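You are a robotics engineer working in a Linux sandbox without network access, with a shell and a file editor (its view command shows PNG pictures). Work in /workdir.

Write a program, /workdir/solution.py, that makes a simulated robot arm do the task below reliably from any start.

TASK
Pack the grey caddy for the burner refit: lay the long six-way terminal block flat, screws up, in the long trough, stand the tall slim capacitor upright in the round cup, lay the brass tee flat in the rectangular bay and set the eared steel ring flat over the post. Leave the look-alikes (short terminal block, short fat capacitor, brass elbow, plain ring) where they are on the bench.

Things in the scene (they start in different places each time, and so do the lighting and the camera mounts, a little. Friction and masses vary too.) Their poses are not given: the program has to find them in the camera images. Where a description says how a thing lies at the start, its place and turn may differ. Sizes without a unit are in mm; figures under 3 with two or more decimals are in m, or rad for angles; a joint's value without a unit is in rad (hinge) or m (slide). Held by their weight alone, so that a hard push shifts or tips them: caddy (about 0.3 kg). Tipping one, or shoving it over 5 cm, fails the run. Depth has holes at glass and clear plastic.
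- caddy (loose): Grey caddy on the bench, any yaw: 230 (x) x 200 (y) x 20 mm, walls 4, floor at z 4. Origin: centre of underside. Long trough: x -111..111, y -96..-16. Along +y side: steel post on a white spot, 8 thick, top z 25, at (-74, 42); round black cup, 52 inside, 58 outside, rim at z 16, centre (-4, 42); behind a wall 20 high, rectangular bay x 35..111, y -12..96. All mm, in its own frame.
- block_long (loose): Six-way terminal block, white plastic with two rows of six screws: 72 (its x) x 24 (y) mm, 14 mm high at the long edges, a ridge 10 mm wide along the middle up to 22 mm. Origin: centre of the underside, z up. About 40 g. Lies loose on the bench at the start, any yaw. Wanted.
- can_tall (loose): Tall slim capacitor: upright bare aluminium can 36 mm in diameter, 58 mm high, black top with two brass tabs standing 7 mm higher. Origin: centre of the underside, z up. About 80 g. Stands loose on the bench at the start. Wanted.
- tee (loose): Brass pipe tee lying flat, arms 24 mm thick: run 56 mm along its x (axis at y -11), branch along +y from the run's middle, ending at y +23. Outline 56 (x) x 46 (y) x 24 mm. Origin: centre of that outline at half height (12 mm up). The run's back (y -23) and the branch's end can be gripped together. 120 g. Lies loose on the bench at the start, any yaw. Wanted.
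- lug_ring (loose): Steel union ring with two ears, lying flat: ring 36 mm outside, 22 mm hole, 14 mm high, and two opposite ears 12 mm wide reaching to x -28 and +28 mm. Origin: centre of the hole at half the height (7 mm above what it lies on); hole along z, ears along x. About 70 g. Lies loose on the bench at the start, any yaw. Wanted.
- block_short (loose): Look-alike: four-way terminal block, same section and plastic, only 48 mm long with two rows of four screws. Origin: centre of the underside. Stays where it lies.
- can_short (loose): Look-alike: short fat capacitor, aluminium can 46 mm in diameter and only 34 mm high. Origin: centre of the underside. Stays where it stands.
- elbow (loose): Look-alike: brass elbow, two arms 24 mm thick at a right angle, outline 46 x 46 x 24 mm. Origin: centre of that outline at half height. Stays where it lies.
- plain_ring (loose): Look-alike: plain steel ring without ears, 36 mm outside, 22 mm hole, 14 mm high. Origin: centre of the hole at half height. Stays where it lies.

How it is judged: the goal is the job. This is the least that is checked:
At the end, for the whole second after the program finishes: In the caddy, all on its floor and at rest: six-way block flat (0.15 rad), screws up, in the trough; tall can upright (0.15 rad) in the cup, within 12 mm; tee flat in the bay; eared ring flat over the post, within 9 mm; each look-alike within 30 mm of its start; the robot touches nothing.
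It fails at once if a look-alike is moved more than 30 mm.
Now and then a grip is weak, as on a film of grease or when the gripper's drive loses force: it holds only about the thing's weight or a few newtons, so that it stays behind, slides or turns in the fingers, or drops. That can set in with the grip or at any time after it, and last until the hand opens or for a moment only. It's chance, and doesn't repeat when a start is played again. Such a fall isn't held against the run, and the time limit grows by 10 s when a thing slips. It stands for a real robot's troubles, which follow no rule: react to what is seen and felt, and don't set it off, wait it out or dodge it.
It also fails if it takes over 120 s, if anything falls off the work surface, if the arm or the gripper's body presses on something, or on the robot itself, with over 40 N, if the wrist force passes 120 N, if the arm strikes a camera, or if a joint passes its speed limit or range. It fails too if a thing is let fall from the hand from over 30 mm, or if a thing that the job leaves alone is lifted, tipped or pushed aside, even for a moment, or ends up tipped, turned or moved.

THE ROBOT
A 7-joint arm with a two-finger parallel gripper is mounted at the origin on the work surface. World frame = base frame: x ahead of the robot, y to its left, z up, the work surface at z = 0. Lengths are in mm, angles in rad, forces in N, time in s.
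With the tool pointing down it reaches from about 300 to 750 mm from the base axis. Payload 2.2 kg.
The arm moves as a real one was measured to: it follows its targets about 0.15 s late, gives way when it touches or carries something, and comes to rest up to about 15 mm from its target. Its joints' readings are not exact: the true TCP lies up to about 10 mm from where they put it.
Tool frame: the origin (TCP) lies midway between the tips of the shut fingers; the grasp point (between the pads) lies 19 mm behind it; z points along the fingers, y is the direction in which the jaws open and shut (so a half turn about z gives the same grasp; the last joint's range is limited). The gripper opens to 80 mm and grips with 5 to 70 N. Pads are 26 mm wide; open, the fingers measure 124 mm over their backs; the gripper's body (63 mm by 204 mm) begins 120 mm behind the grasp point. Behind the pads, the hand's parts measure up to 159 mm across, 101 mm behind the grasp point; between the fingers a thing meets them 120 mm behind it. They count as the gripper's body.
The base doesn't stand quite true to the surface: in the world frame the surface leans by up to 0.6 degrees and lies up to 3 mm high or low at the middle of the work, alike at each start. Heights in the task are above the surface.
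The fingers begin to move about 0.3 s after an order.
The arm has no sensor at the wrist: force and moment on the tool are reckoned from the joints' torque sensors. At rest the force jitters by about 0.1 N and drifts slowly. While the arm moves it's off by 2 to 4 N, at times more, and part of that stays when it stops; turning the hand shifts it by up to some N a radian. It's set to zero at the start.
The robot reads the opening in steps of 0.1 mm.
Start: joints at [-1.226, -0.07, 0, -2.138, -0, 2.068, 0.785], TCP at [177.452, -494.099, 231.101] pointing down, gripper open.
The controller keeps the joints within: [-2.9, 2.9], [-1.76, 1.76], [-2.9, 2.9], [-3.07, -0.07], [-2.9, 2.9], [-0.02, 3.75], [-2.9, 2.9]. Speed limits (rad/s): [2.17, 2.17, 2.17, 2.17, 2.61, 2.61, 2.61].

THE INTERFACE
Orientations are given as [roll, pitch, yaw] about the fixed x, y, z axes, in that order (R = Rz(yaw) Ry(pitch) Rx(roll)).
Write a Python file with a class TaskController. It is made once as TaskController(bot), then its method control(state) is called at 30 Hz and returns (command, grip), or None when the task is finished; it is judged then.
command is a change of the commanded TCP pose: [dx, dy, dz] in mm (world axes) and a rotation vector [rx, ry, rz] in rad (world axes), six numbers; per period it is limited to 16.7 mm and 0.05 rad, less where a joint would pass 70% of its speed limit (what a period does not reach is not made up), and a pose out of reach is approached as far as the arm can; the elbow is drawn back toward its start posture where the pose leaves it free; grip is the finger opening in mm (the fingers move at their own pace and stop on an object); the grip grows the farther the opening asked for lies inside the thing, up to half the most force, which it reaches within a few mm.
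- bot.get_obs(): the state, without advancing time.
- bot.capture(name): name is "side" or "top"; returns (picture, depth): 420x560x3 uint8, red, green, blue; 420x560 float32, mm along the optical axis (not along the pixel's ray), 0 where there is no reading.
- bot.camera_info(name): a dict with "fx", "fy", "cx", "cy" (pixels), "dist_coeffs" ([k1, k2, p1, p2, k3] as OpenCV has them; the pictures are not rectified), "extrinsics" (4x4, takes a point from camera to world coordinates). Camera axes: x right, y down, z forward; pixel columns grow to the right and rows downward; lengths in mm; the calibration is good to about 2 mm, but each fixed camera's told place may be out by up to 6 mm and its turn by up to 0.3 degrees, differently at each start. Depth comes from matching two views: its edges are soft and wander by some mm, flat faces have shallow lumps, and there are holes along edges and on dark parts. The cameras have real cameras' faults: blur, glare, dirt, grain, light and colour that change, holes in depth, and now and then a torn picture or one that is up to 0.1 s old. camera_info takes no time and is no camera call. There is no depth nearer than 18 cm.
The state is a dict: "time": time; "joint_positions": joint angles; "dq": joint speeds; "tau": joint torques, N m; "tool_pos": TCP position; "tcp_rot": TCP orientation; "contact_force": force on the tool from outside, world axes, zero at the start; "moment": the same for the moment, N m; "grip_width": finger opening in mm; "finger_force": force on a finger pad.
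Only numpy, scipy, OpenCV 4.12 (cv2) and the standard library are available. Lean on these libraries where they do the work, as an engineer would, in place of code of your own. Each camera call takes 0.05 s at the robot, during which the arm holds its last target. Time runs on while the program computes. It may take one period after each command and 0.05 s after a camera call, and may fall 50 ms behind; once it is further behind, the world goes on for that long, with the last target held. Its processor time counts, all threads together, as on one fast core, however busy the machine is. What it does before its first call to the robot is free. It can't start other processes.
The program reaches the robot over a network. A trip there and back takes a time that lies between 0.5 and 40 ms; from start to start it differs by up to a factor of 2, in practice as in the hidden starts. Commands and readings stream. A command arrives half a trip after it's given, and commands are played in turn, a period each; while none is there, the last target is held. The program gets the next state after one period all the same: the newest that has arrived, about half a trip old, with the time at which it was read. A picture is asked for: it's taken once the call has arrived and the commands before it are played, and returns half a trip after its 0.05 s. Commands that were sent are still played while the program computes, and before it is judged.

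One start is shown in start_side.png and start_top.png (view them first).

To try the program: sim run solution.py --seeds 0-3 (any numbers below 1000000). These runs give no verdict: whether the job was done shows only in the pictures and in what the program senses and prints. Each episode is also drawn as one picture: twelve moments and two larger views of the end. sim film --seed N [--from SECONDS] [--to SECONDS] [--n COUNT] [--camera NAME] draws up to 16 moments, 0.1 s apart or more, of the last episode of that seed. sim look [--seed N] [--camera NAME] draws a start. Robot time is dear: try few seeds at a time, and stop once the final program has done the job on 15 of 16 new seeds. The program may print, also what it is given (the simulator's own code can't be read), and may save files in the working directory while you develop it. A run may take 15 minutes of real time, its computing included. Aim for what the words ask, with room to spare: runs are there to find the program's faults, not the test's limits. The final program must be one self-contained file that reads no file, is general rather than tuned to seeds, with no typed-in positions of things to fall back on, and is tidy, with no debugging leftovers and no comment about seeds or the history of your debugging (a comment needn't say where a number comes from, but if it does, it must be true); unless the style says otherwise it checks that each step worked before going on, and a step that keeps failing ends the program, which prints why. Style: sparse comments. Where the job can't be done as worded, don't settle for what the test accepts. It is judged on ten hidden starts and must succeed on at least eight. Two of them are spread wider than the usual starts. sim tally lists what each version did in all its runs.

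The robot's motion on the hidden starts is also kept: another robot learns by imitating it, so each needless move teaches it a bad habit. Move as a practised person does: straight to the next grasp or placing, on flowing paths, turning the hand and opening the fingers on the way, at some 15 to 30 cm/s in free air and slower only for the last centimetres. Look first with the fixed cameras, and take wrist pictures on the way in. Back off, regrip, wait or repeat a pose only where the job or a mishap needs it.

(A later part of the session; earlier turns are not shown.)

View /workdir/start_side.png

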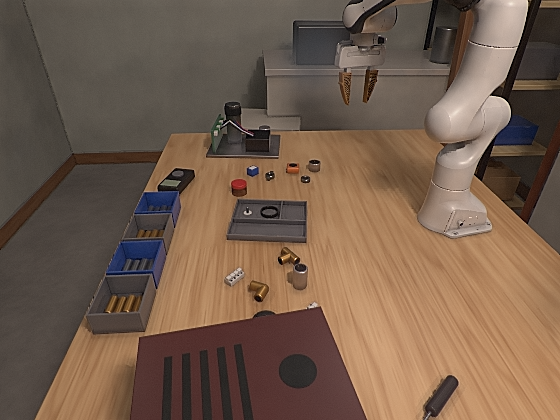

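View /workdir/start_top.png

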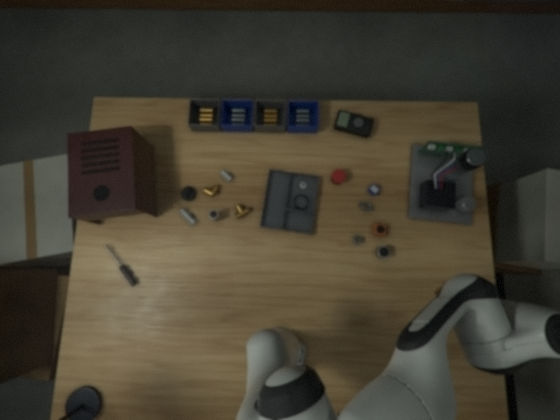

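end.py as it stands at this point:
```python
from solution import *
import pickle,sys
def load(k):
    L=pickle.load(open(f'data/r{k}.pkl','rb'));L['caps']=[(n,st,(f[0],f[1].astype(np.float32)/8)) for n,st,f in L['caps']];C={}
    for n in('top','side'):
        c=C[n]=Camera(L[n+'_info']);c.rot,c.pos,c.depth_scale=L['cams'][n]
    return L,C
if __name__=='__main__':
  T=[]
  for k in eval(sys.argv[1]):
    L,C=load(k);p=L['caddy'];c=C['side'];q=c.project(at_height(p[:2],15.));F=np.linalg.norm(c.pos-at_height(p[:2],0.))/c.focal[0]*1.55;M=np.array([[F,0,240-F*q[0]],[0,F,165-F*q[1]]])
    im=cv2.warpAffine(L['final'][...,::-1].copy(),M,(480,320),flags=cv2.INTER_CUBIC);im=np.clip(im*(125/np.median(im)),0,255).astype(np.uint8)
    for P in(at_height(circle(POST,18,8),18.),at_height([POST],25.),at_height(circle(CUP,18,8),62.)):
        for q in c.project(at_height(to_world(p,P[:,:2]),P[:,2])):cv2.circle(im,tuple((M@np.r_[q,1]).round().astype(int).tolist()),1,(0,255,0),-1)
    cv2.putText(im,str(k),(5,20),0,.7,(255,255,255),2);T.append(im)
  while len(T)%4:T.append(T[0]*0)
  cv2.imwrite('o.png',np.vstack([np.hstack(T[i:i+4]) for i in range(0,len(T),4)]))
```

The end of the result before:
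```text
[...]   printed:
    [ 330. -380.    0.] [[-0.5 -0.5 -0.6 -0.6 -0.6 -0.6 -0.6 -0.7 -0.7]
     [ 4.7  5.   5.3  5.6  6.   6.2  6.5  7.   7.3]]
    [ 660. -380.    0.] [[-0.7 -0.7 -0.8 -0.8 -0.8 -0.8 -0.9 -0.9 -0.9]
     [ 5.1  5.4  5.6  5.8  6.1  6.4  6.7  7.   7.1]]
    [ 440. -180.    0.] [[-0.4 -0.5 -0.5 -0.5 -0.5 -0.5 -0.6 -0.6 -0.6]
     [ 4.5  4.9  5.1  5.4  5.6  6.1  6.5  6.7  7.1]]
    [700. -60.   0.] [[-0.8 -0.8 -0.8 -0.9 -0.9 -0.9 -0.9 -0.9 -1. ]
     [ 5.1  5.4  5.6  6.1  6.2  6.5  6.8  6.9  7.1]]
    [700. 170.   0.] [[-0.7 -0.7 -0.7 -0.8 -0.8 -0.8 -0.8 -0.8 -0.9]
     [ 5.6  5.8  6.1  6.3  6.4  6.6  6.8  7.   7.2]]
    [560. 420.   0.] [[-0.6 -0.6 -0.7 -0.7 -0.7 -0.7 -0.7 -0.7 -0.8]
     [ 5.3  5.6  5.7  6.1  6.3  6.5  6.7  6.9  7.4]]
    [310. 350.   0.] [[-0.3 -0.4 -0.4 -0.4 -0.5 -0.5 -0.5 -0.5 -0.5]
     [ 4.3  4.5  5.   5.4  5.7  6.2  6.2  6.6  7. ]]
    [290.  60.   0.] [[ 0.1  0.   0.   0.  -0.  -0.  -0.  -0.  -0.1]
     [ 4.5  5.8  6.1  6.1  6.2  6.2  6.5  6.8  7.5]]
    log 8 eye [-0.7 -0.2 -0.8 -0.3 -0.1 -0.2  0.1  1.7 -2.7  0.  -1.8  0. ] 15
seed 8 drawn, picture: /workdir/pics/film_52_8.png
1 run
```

```bash
cd /workdir; export OMP_NUM_THREADS=1 OPENBLAS_NUM_THREADS=1; cat > sg.py <<'E'
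from end import *
from multiprocessing import Pool
np.set_printoptions(suppress=True,precision=1,linewidth=170,floatmode='fixed')
def one(k):
    L,C=load(k);side=View(C['side'],*merge_frames([c[2] for c in L['caps'][6:9]]));eye=HandEye();out=[]
    for i,moved,ok,_ in L['sight']:
        n,st,(pic,dp)=L['caps'][i];told,H=eye.read(st);h=told.nudged(H@eye.state);f=FingerFit(side,pic,h,st['grip_width'],moved);r=f.solve()
        ray=h.pos-side.camera.pos;ray/=np.linalg.norm(ray);u=np.cross(ray,[0,0,-1]);u/=np.linalg.norm(u);v=np.cross(ray,u)
        e=np.zeros(6)
        if r:
            pr=np.diag(1/np.array([15,15,.5,.008,.008,.008])**2);S=np.linalg.inv(r[0]+pr);e=S@r[1];sd=np.sqrt(np.diag(S))[:2]
        F=200/max(f.size);M=np.array([[F,0,0],[0,F,0.]]);a=cv2.warpAffine((f.picture[...,::-1]*(.6+.4*f.usable[...,None])).astype(np.uint8),M,(190,200),flags=cv2.INTER_CUBIC)
        for c in h.nudged(e).apply(f.corners):cv2.polylines(a,[cv2.convexHull(((side.camera.project(c)-f.low)*F).round().astype(np.int32))],True,(0,255,0),1)
        if r:cv2.putText(a,'%.1f %.1f'%tuple(e[:2]),(0,195),0,.5,(255,255,255))
        out.append((k,h.pos,np.arctan2(h.rot[1,1],h.rot[0,1]),st['grip_width'],ok,e[:2] if r else None,sd if r else None,a,H,r,ray))
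    return out
if __name__=='__main__':
  A=Pool(4).map(one,eval(sys.argv[1]));pickle.dump(A,open('data/sg.pkl','wb'))
  for o in A:
    for k,p,j,w,ok,e,sd,*_ in o:print(k,p,'%4.0f'%np.degrees(j%np.pi),'%.0f'%w,ok,e,sd)
  cv2.imwrite('o.png',np.vstack([np.hstack([x[7] for x in o[:10]]) for o in A[:9]]))
E
python3 sg.py "range(9)"
```

View /workdir/o.png

```text
0 [ 406.8 -202.2   39.3]   40 66 True [-3.6 -1.5] [1.5 5.0]
0 [ 404.7 -202.1   38.1]   40 66 True [-3.1 -2.0] [1.4 4.1]
0 [ 407.5 -200.7    3.8]   40 66 True [-3.6  0.1] [1.9 6.2]
0 [513.9 -38.8   7.4]  119 43 True [-5.4 -3.0] [1.7 9.0]
0 [444.7 216.6  20.6]  150 56 True [-1.8 -2.0] [1.1 2.1]
0 [580.6  -0.5  23.7]  119 33 True [-5.9 -0.5] [ 3.2 13.7]
0 [506.1 298.5   3.5]    9 44 True [-1.5 -0.3] [1.3 3.8]
0 [528.8  82.7   7.2]  119 22 False None None
0 [305.2 325.0   3.1]  128 56 True [ 0.0 -1.4] [1.2 1.9]
0 [641.6  34.5   7.1]  119 32 True [-4.7 -3.6] [ 2.4 10.8]
1 [ 295.0 -308.8   39.1]  142 66 True [2.4 4.4] [0.9 2.6]
1 [ 295.5 -308.3   39.0]  142 66 True [2.6 5.7] [1.0 3.1]
1 [ 293.9 -311.7    3.5]  142 66 True [2.6 3.1] [1.2 4.0]
1 [ 479.0 -121.8    6.6]  123 43 True [1.8 5.3] [1.2 4.9]
1 [ 581.6 -398.8    4.3]  123 44 True [1.6 9.7] [1.0 6.3]
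1 [487.1  -0.2   8.4]  123 22 False None None
1 [567.5 237.9  20.9]  150 56 True [2.6 5.5] [0.7 1.8]
1 [542.1 -81.4  23.9]  123 33 True [1.5 4.2] [1.3 9.0]
1 [395.8 299.2   2.6]   13 56 True [4.3 4.4] [0.6 1.1]
1 [601.3 -42.2   6.1]  123 32 True [3.0 1.2] [1.4 7.8]
2 [ 537.3 -243.4   80.2]   60 56 True [-1.7 -1.8] [0.8 3.4]
2 [ 538.1 -243.0   80.4]   60 56 True [-1.5 -3.5] [0.7 3.1]
2 [ 537.8 -240.7   20.3]   60 56 True [-1.4 -4.7] [1.1 7.6]
2 [588.7 131.5  23.9]   90 33 False None None
2 [414.4 202.0   2.6]  144 44 True [-1.0 -1.4] [0.9 2.6]
2 [640.3  49.1   5.3]  120 22 True [-2.2  1.6] [ 2.9 13.7]
2 [616.1 367.8   3.6]  142 66 True [-2.1 -1.3] [2.5 7.2]
2 [655.3 170.4  11.1]  119 42 False None None
2 [ 432.1 -201.8    1.5]   83 56 False None None
2 [527.3  97.7   4.8]  120 30 True [-2.4 -1.6] [0.9 6.4]
3 [ 399.7 -225.8   79.8]   60 56 True [-4.2  2.6] [1.0 4.4]
3 [ 399.4 -226.3   79.8]   60 56 True [-4.0  2.1] [1.1 4.4]
3 [ 402.3 -228.4   20.9]   60 56 True [-5.2  2.2] [1.8 8.6]
3 [702.5 -53.0  24.9]   73 33 False [-5.2  2.6] [1.1 6.5]
3 [574.6 254.9   3.7]  171 44 True [-1.7  0.3] [0.8 1.7]
3 [607.6 -76.3   6.9]   13 22 True [-5.7  6.3] [1.1 3.2]
3 [594.6 361.3   4.2]  156 66 True [-2.7  3.6] [0.9 1.8]
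3 [ 719.4 -127.5    7.6]   13 43 True [-6.4 -0.2] [0.9 3.6]
3 [431.3 346.3   3.0]   89 56 False None None
3 [686.7  12.3   6.5]   13 32 True [-4.8  8.7] [0.8 2.1]
4 [ 330.6 -284.3   38.6]   48 66 True [-2.5 -3.4] [1.4 4.9]
4 [ 329.9 -284.8   38.5]   48 66 True [-1.8 -2.4] [1.5 6.1]
4 [ 332.2 -283.0    3.3]   47 66 True [-2.4 -6.9] [2.2 9.4]
4 [573.5  81.0   6.4]   45 43 True [-2.7  0.9] [1.2 4.4]
4 [602.4 252.9   2.7]   78 56 False None None
4 [470.0 186.9   6.4]   45 32 True [-4.4  0.2] [1.2 3.3]
4 [499.2 411.3  20.2]   30 56 False None None
4 [520.2 134.9  24.4]   15 33 True [-4.5  6.9] [0.9 2.6]
4 [ 559.9 -182.7    3.2]  149 44 True [-1.8  0.2] [1.0 4.4]
4 [452.5  61.3   6.8]   45 22 True [-4.0 -1.1] [1.5 5.9]
5 [ 505.2 -205.8   39.0]    7 66 True [-0.7 -3.6] [1.4 5.0]
5 [ 505.9 -204.6   39.0]    7 66 True [-0.7 -3.6] [1.2 4.3]
5 [ 505.6 -202.6    3.3]    6 66 True [ 0.2 -2.2] [1.2 4.1]
5 [409.5  69.6   7.1]   13 43 True [ 0.7 -3.9] [0.9 2.4]
5 [356.7 267.2   3.1]   32 44 True [ 3.4 -4.0] [2.2 4.2]
5 [519.6  27.5   6.9]   14 22 True [ 0.8 -2.3] [0.9 2.4]
5 [ 609.6 -209.4   20.5]  165 56 True [ 0.5 -1.4] [1.3 3.9]
5 [426.4   2.4  24.9]  179 33 True [ 0.4 -2.5] [1.1 3.1]
5 [ 456.3 -279.4    2.6]  136 56 True [-0.4 -0.4] [1.7 5.7]
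5 [442.2 -68.9   6.5]   13 32 True [ 0.8 -3.5] [1.8 6.2]
6 [ 596.7 -330.0   36.8]   83 44 True [-5.7 -3.3] [1.4 5.4]
6 [ 597.6 -329.7   37.0]   83 44 True [-5.5 -2.8] [1.3 5.0]
6 [ 601.9 -323.1    3.2]   83 44 False None None
6 [553.5  18.9   6.3]  171 22 True [-6.9  7.7] [0.7 2.2]
6 [582.3 300.7  20.1]    0 56 True [-6.5  1.9] [1.0 2.7]
6 [651.1   4.7  23.8]  141 33 True [-5.7 -2.5] [1.2 3.6]
6 [521.5 433.3   3.1]  169 66 False None None
6 [638.3 -72.0   7.1]  171 43 True [-7.2  1.9] [1.3 5.2]
6 [ 489.5 -432.7    2.6]   65 56 True [-3.6 -1.7] [1.4 9.7]
6 [661.7  73.6   5.1]  171 32 True [-7.1  3.2] [1.0 2.9]
7 [ 412.4 -320.9   37.2]   86 44 True [3.0 1.2] [1.4 3.5]
7 [ 412.1 -320.4   36.7]   86 44 True [3.8 1.6] [1.4 4.0]
7 [ 407.9 -321.7    3.6]   86 44 False None None
7 [610.8  38.6   7.2]    9 22 True [5.5 5.6] [0.7 1.6]
7 [ 552.2 -157.2   20.8]  165 56 True [4.6 6.3] [1.1 4.3]
7 [513.2  15.3  24.7]  175 33 True [4.4 5.8] [0.8 1.8]
7 [441.8 246.3   3.1]   99 66 False None None
7 [499.5  90.9   7.0]   10 42 True [4.7 4.7] [1.1 2.7]
7 [483.4 348.4   2.3]   36 56 False [8.5 6.9] [3.1 7.5]
7 [524.8 -55.5   6.3]   10 33 True [ 4.8 11.2] [1.1 4.4]
8 [ 328.8 -380.7   39.4]  180 30 True [-0.5 -2.1] [1.9 6.3]
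8 [ 329.7 -379.5   -0.8]    0 30 True [ 0.5 -0.7] [1.9 6.3]
8 [ 661.2 -380.4   41.3]   46 30 True [ 0.1 -1.0] [0.9 4.0]
8 [ 659.6 -378.8   -1.1]   47 30 True [ 1.2 -0.5] [1.3 5.7]
8 [ 438.7 -178.1   39.5]   86 30 True [-0.3 -5.6] [2.1 7.7]
8 [ 440.0 -178.8   -0.8]   86 30 True [ 1.2 -0.3] [1.7 5.6]
8 [701.8 -59.5  40.1]  126 30 True [ 0.4 -4.7] [1.7 5.5]
8 [699.3 -58.3  -1.2]  125 30 True [ 0.2 -3.2] [1.5 5.3]
8 [701.4 172.3  39.0]    0 30 True [ 2.6 -3.5] [1.3 3.7]
8 [697.8 173.3  -1.1]  179 30 True [ 3.0 -3.7] [1.2 3.3]
8 [558.8 424.9  39.8]    0 30 True None None
8 [556.8 422.4  -1.0]  180 30 False None None
8 [305.7 350.6  39.0]   86 30 True [ 1.6 -4.5] [0.8 1.1]
8 [308.4 352.7  -0.6]   86 30 True [ 3.2 -3.0] [1.0 1.5]
8 [287.8  62.2  38.2]   41 30 True [ 1.5 -2.2] [1.7 3.2]
8 [288.2  63.4  -0.1]   40 30 True [ 2.8 -0.7] [1.4 2.7]
```

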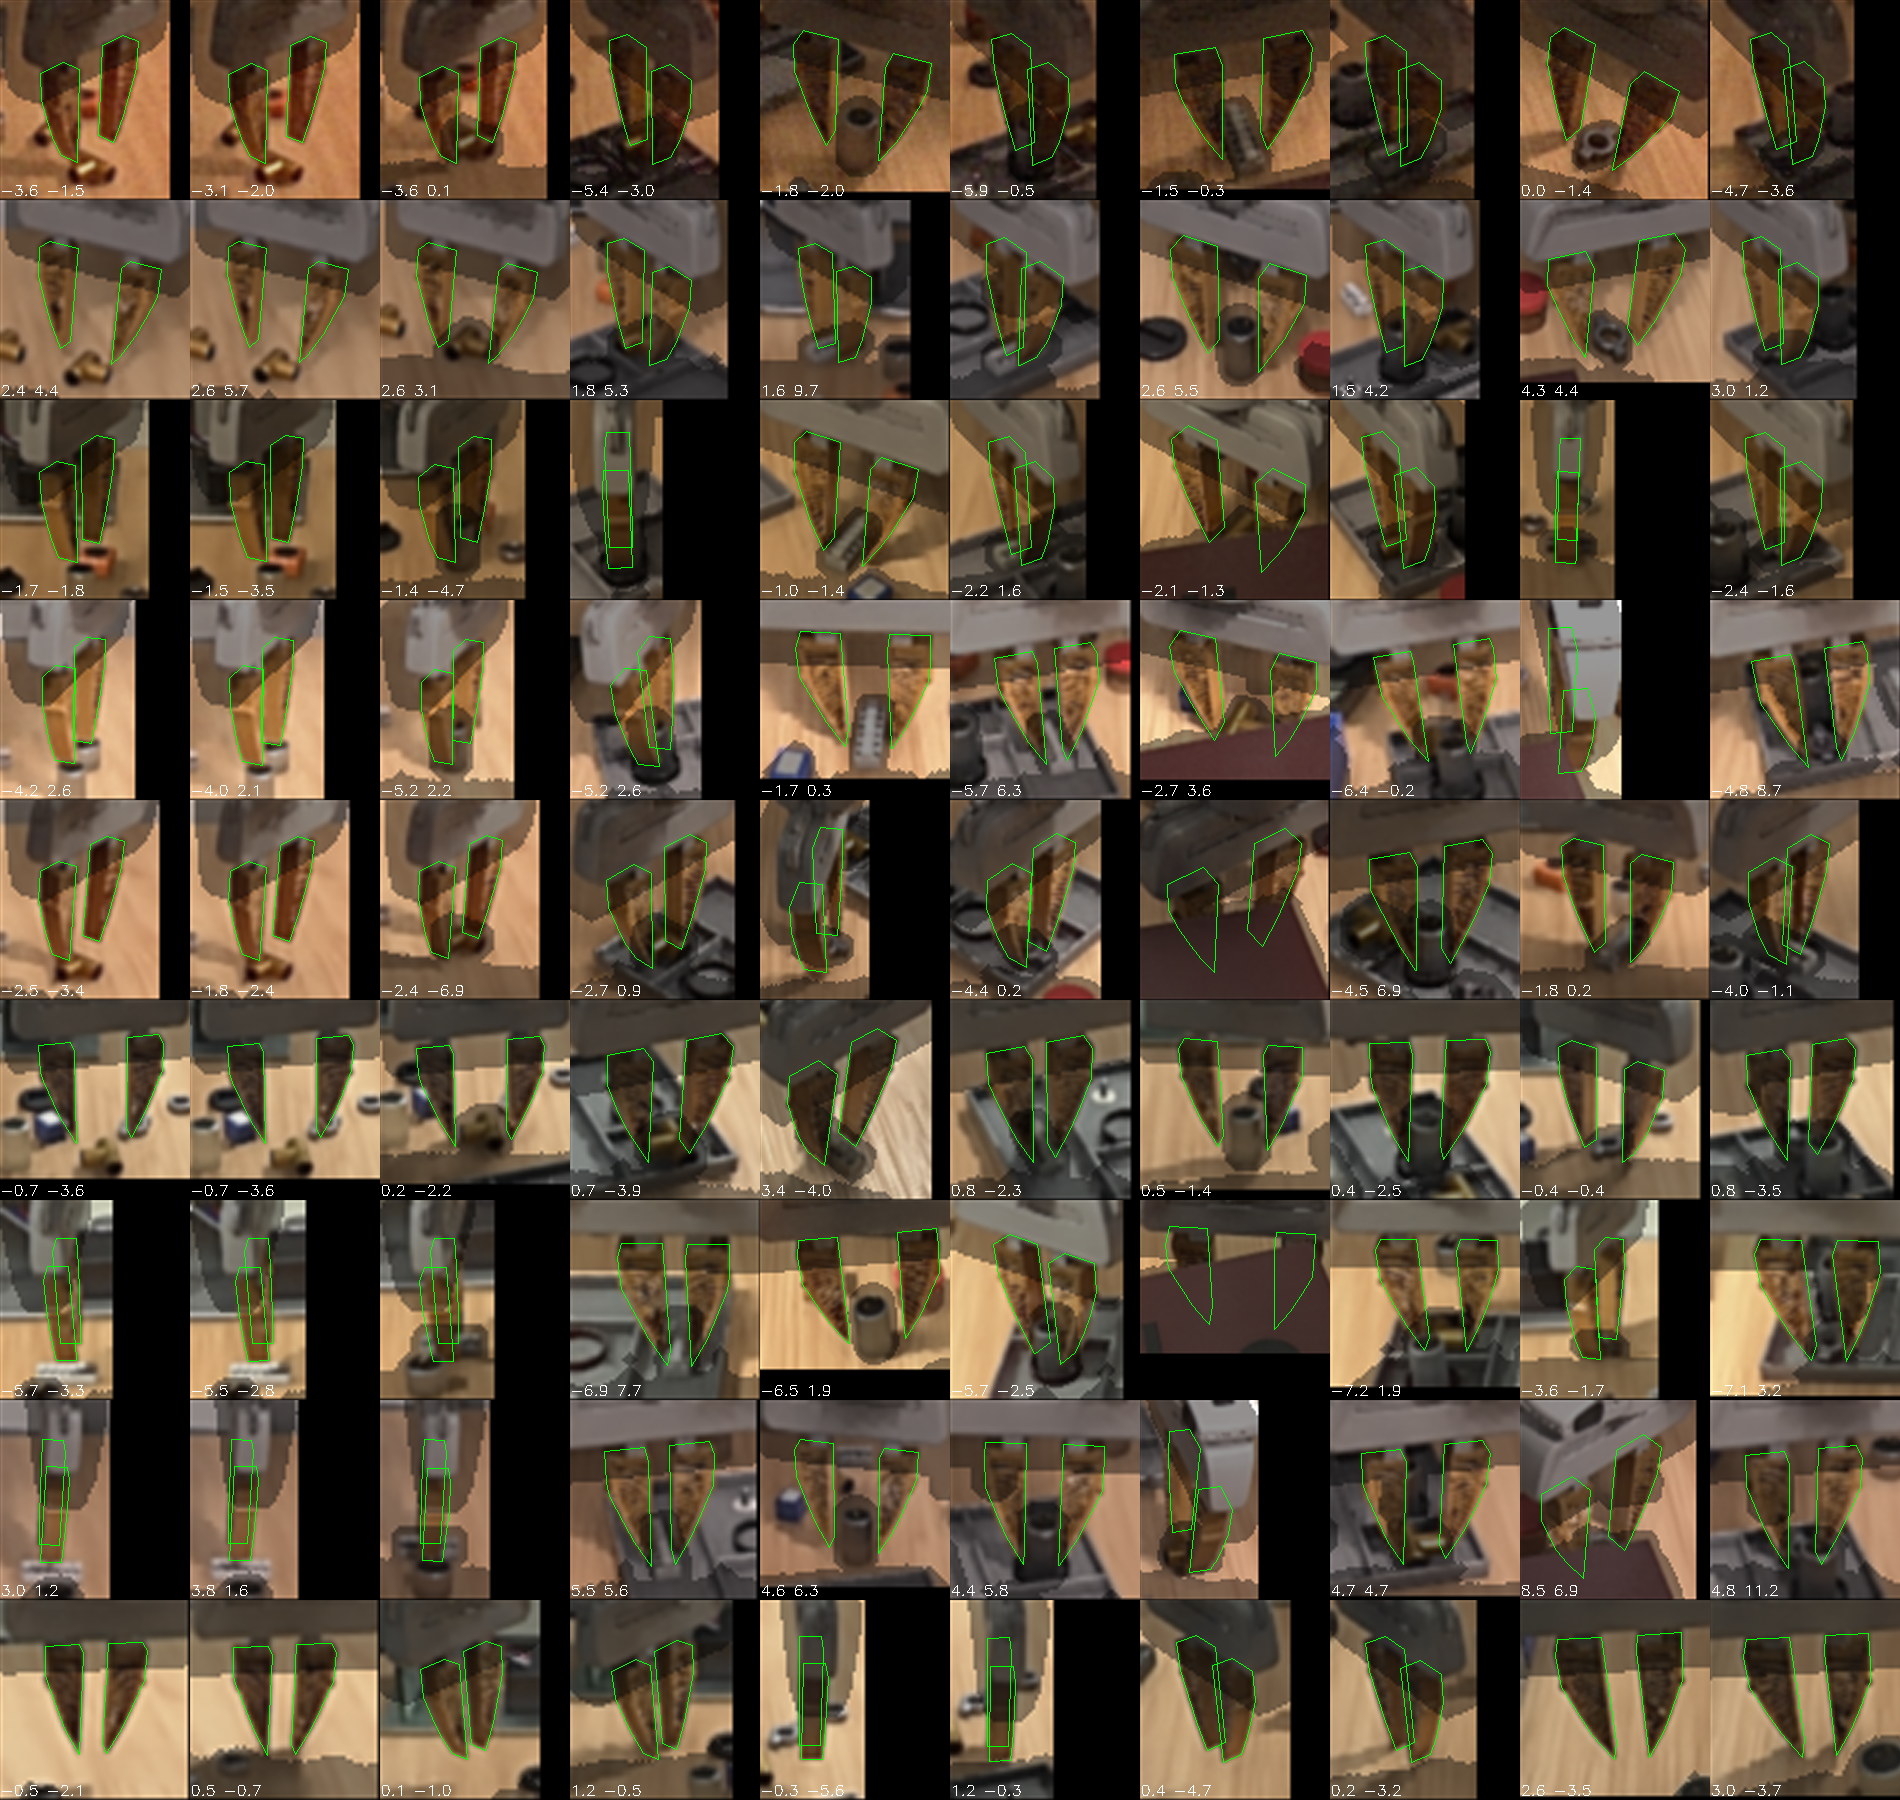

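```bash
cd /workdir; export OMP_NUM_THREADS=1 OPENBLAS_NUM_THREADS=1; cat > ck.py <<'E'
from end import *
from multiprocessing import Pool
np.set_printoptions(suppress=True,precision=1,linewidth=170,floatmode='fixed')
TP={n:Template(k) for n,k in KINDS.items()}
def one(k):
    L,C=load(k);cam=C['top'];t0=View(cam,*merge_frames([c[2] for c in L['caps'][:6]]));t1=View(cam,*merge_frames([c[2] for c in L['caps'] if c[0]=='top'][-4:]));cad=L['caddy']
    a=CaddyFit(t0,cad,1.5,0.).refine(cad,5);b=CaddyFit(t1,a,1.5,0.).refine(a,4)
    d=t1.layers-t0.layers;ok=(abs(blur(d[...,3],1))<4)&t0.seen&t1.seen;d-=masked_blur(d,ndimage.binary_erosion(ok,iterations=2),7)
    out=f'{k} caddy {(b-a)*[1,1,100]} '
    for n in JOBS:
        p=L['parts'][n];cam.pos[2]-=4;q,sh=TP[n].fit(cam,d,p[:2],KINDS[n].level,9);h=cam.sample(d[...,3].copy(),to_world(q,OUTLINES[n])[None],KINDS[n].level).mean();cam.pos[2]+=4
        out+=f'| {n[:3]} {q[:2]-p[:2]} y{np.degrees(wrap(q[2]-p[2],KINDS[n].period or 1e-9)):.0f} s{sh:.2f} h{h:.0f} '
    O=cam.sample(d,to_world(cad,Grid((-130,130),(-120,120),1).xy),16.)
    return out,np.hstack([cam.sample(t1.picture,to_world(cad,Grid((-130,130),(-120,120),1).xy),16.).mean(2)*1.5]+[128+O[...,c]*s for c,s in((0,150),(1,300),(3,5))]).clip(0,255).astype(np.uint8)
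A=Pool(4).map(one,eval(sys.argv[1]))
for a in A:print(a[0])
cv2.imwrite('o.png',np.vstack([np.hstack([A[i][1],A[i+1][1]]) for i in range(0,len(A),2)]))
E
python3 ck.py "range(8)"
```

View /workdir/o.png

```text
0 caddy [ 0.1  1.0 -0.2] | blo [-0.1  2.0] y-1 s0.87 h14 | can [-2.1  1.1] y0 s0.76 h44 | tee [0.2 0.7] y-2 s0.83 h16 | lug [-4.7  1.4] y-1 s0.61 h8 
1 caddy [ 0.4  1.0 -0.0] | blo [ 2.2 -2.9] y2 s0.51 h14 | can [ 1.8 -1.8] y0 s0.58 h49 | tee [ 2.1 -1.8] y1 s0.77 h17 | lug [ 3.3 -0.7] y2 s0.20 h7 
2 caddy [-0.6  1.2 -0.3] | blo [-1.3  0.4] y-2 s0.93 h14 | can [0.2 0.5] y0 s0.32 h47 | tee [-1.4  3.3] y-1 s0.79 h16 | lug [-1.5  0.4] y0 s0.38 h7 
3 caddy [-0.5  0.2  0.2] | blo [-2.7  3.1] y-0 s0.94 h14 | can [-4.2 -4.3] y0 s0.24 h41 | tee [-3.7  3.2] y-2 s0.82 h15 | lug [-1.3 -0.1] y2 s0.68 h8 
4 caddy [-1.1  0.3  0.8] | blo [ 1.9 -1.5] y0 s0.89 h12 | can [ 1.4 -1.5] y-0 s0.57 h48 | tee [1.5 2.1] y-3 s0.83 h18 | lug [-6.0 -3.0] y10 s0.44 h8 
5 caddy [-2.3  1.8  0.5] | blo [-0.1 -2.6] y0 s0.83 h13 | can [ 1.7 -0.4] y-0 s0.74 h44 | tee [-0.1  0.3] y-2 s0.78 h17 | lug [-1.3 -0.4] y1 s0.64 h7 
6 caddy [0.4 1.3 0.3] | blo [0.4 0.4] y1 s0.70 h12 | can [-1.8  1.2] y-0 s0.51 h40 | tee [1.4 6.2] y-1 s0.84 h16 | lug [-0.4 -2.2] y-1 s0.57 h7 
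7 caddy [-0.5  1.4  0.5] | blo [4.5 1.8] y1 s0.57 h13 | can [ 1.6 -1.0] y0 s0.72 h44 | tee [0.0 0.2] y-1 s0.81 h16 | lug [0.1 2.1] y-3 s0.55 h7
```

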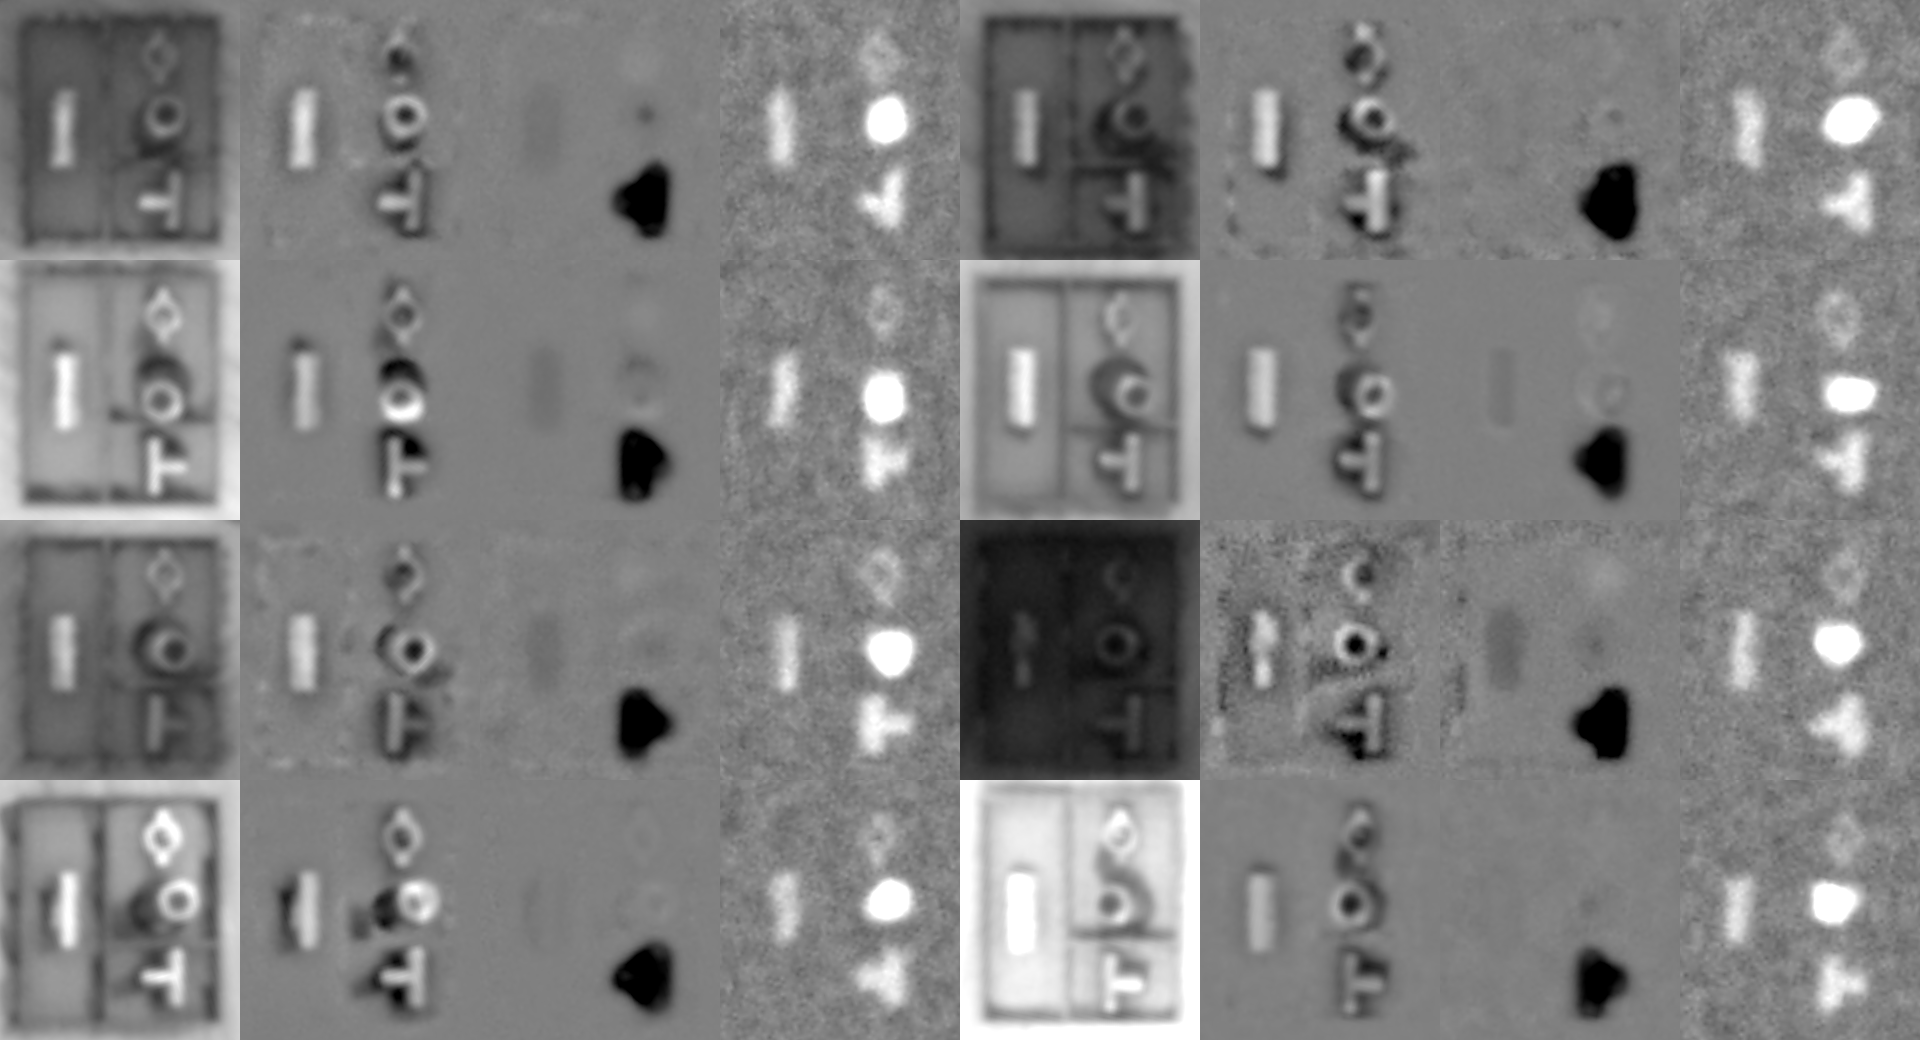

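```bash
cd /workdir; export OMP_NUM_THREADS=1 OPENBLAS_NUM_THREADS=1; cat > refit.py <<'E'
from end import *
np.set_printoptions(suppress=True,precision=1,linewidth=170)
A=pickle.load(open('data/sg.pkl','rb'));O,TT=pickle.load(open('data/obs.pkl','rb'));n=7+5*14
N=np.diag(1/np.r_[[.012]*7,[4,4,.7,.003,.003]*14]**2);b=np.zeros(n)
def add(H,I,e,ray):
    global N,b
    S=np.diag(np.array([.7,.9,.9,.015,.015,.03])**2);S[:3,:3]+=225*np.outer(ray,ray);F=np.linalg.inv(np.eye(6)+I@S);N+=H.T@F@I@H;b+=H.T@F@e
for k,p,J,tau,e,I,c in O:
    H=np.zeros((6,n));H[:,:7]=J;x,y=p[:2]-[500,0];H[:3,7+5*k:12+5*k]=[[1,0,0,-y,x],[0,1,0,x,y],[0,0,1,0,0]];r=p-c;add(H,I,I@e,r/np.linalg.norm(r))
for o in A:
    for i,(k,p,j,w,ok,e,sd,_,E,r,ray) in enumerate(o):
        if r is None or (k<8 and i>2 and i%2):continue
        H=np.zeros((6,n));H[:,:7]=E[:,:7];H[:,32+5*k:37+5*k]=E[:,7:];add(H,r[0],r[1]+r[0]@E[:,:7]@JOINT_OFFSETS,ray)
L,_=load(8);T=[HandEye().read(s) for s in L['touch']]
for told,E in T:h=np.r_[E[2,:7],np.zeros(70)];N+=np.outer(h,h)/.09;b+=h*(-told.pos[2]-.4)/.09
x=np.linalg.solve(N,b);print(x[:7]*1e3,np.sqrt(np.diag(np.linalg.inv(N)))[:7]*1e3);print(x[7:].reshape(-1,5)*[1,1,1,1e3,1e3],[round(t.pos[2]+E[2,:7]@x[:7],1) for t,E in T])
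for t,E in T:print(t.pos,E[:,:7]@(x[:7]-JOINT_OFFSETS)*[1,1,1,1e3,1e3,1e3])
E
python3 refit.py
```

```text
[  1.3   5.5   1.6   0.3  13.3 -16.7 -12.5] [4.2 1.  4.  2.2 3.6 3.4 4.8]
[[ 1.  -0.3  0.   0.2 -1.8]
 [ 3.  -2.6  0.   2.4 -1.1]
 [ 5.8  6.2 -0.7  1.1 -2.7]
 [-2.3  6.1 -0.6 -1.1 -0.7]
 [ 1.8  2.8 -0.5 -0.8 -3. ]
 [-1.3 -0.6 -0.  -1.6 -0.6]
 [ 3.8  5.  -0.2 -0.2 -0.1]
 [-0.6 -1.4  0.1  0.6  0.2]
 [-2.1  2.4  0.  -2.   1.1]
 [-0.6 -1.8  0.1  0.3  0.3]
 [ 1.7 -2.7  0.  -2.1 -1.3]
 [-4.8  0.5  0.   1.7  0.5]
 [ 5.5  2.3 -0.1 -1.3 -0. ]
 [ 2.3 -2.   0.1 -1.8 -0.6]] [np.float64(-0.4), np.float64(-0.4), np.float64(-0.5), np.float64(-0.6), np.float64(-0.4), np.float64(-0.4), np.float64(-0.3), np.float64(-0.1)]
[ 331.2 -385.8    3.9] [-1.2  0.4  0.3  0.8 -0.4 -1.9]
[ 662.2 -386.9    5.4] [-0.8 -0.3  0.7  1.9 -0.7 -1.4]
[ 444.2 -183.5    3.7] [-1.3 -0.1  0.3  0.9  0.1 -1.9]
[705.  -63.6   4.8] [-0.8 -0.5  0.6  1.5  0.3 -1.4]
[705.  169.9   5. ] [-0.5 -0.7  0.6  1.4  0.8 -1.3]
[564.5 422.3   5.1] [-0.2 -1.   0.6  1.   1.3 -1.4]
[313.9 355.4   3.8] [-0.3 -1.3  0.3  0.1  0.8 -1.9]
[293.4  64.8   3. ] [-1.2 -0.3 -0.1  1.2  0.8 -1.9]
```

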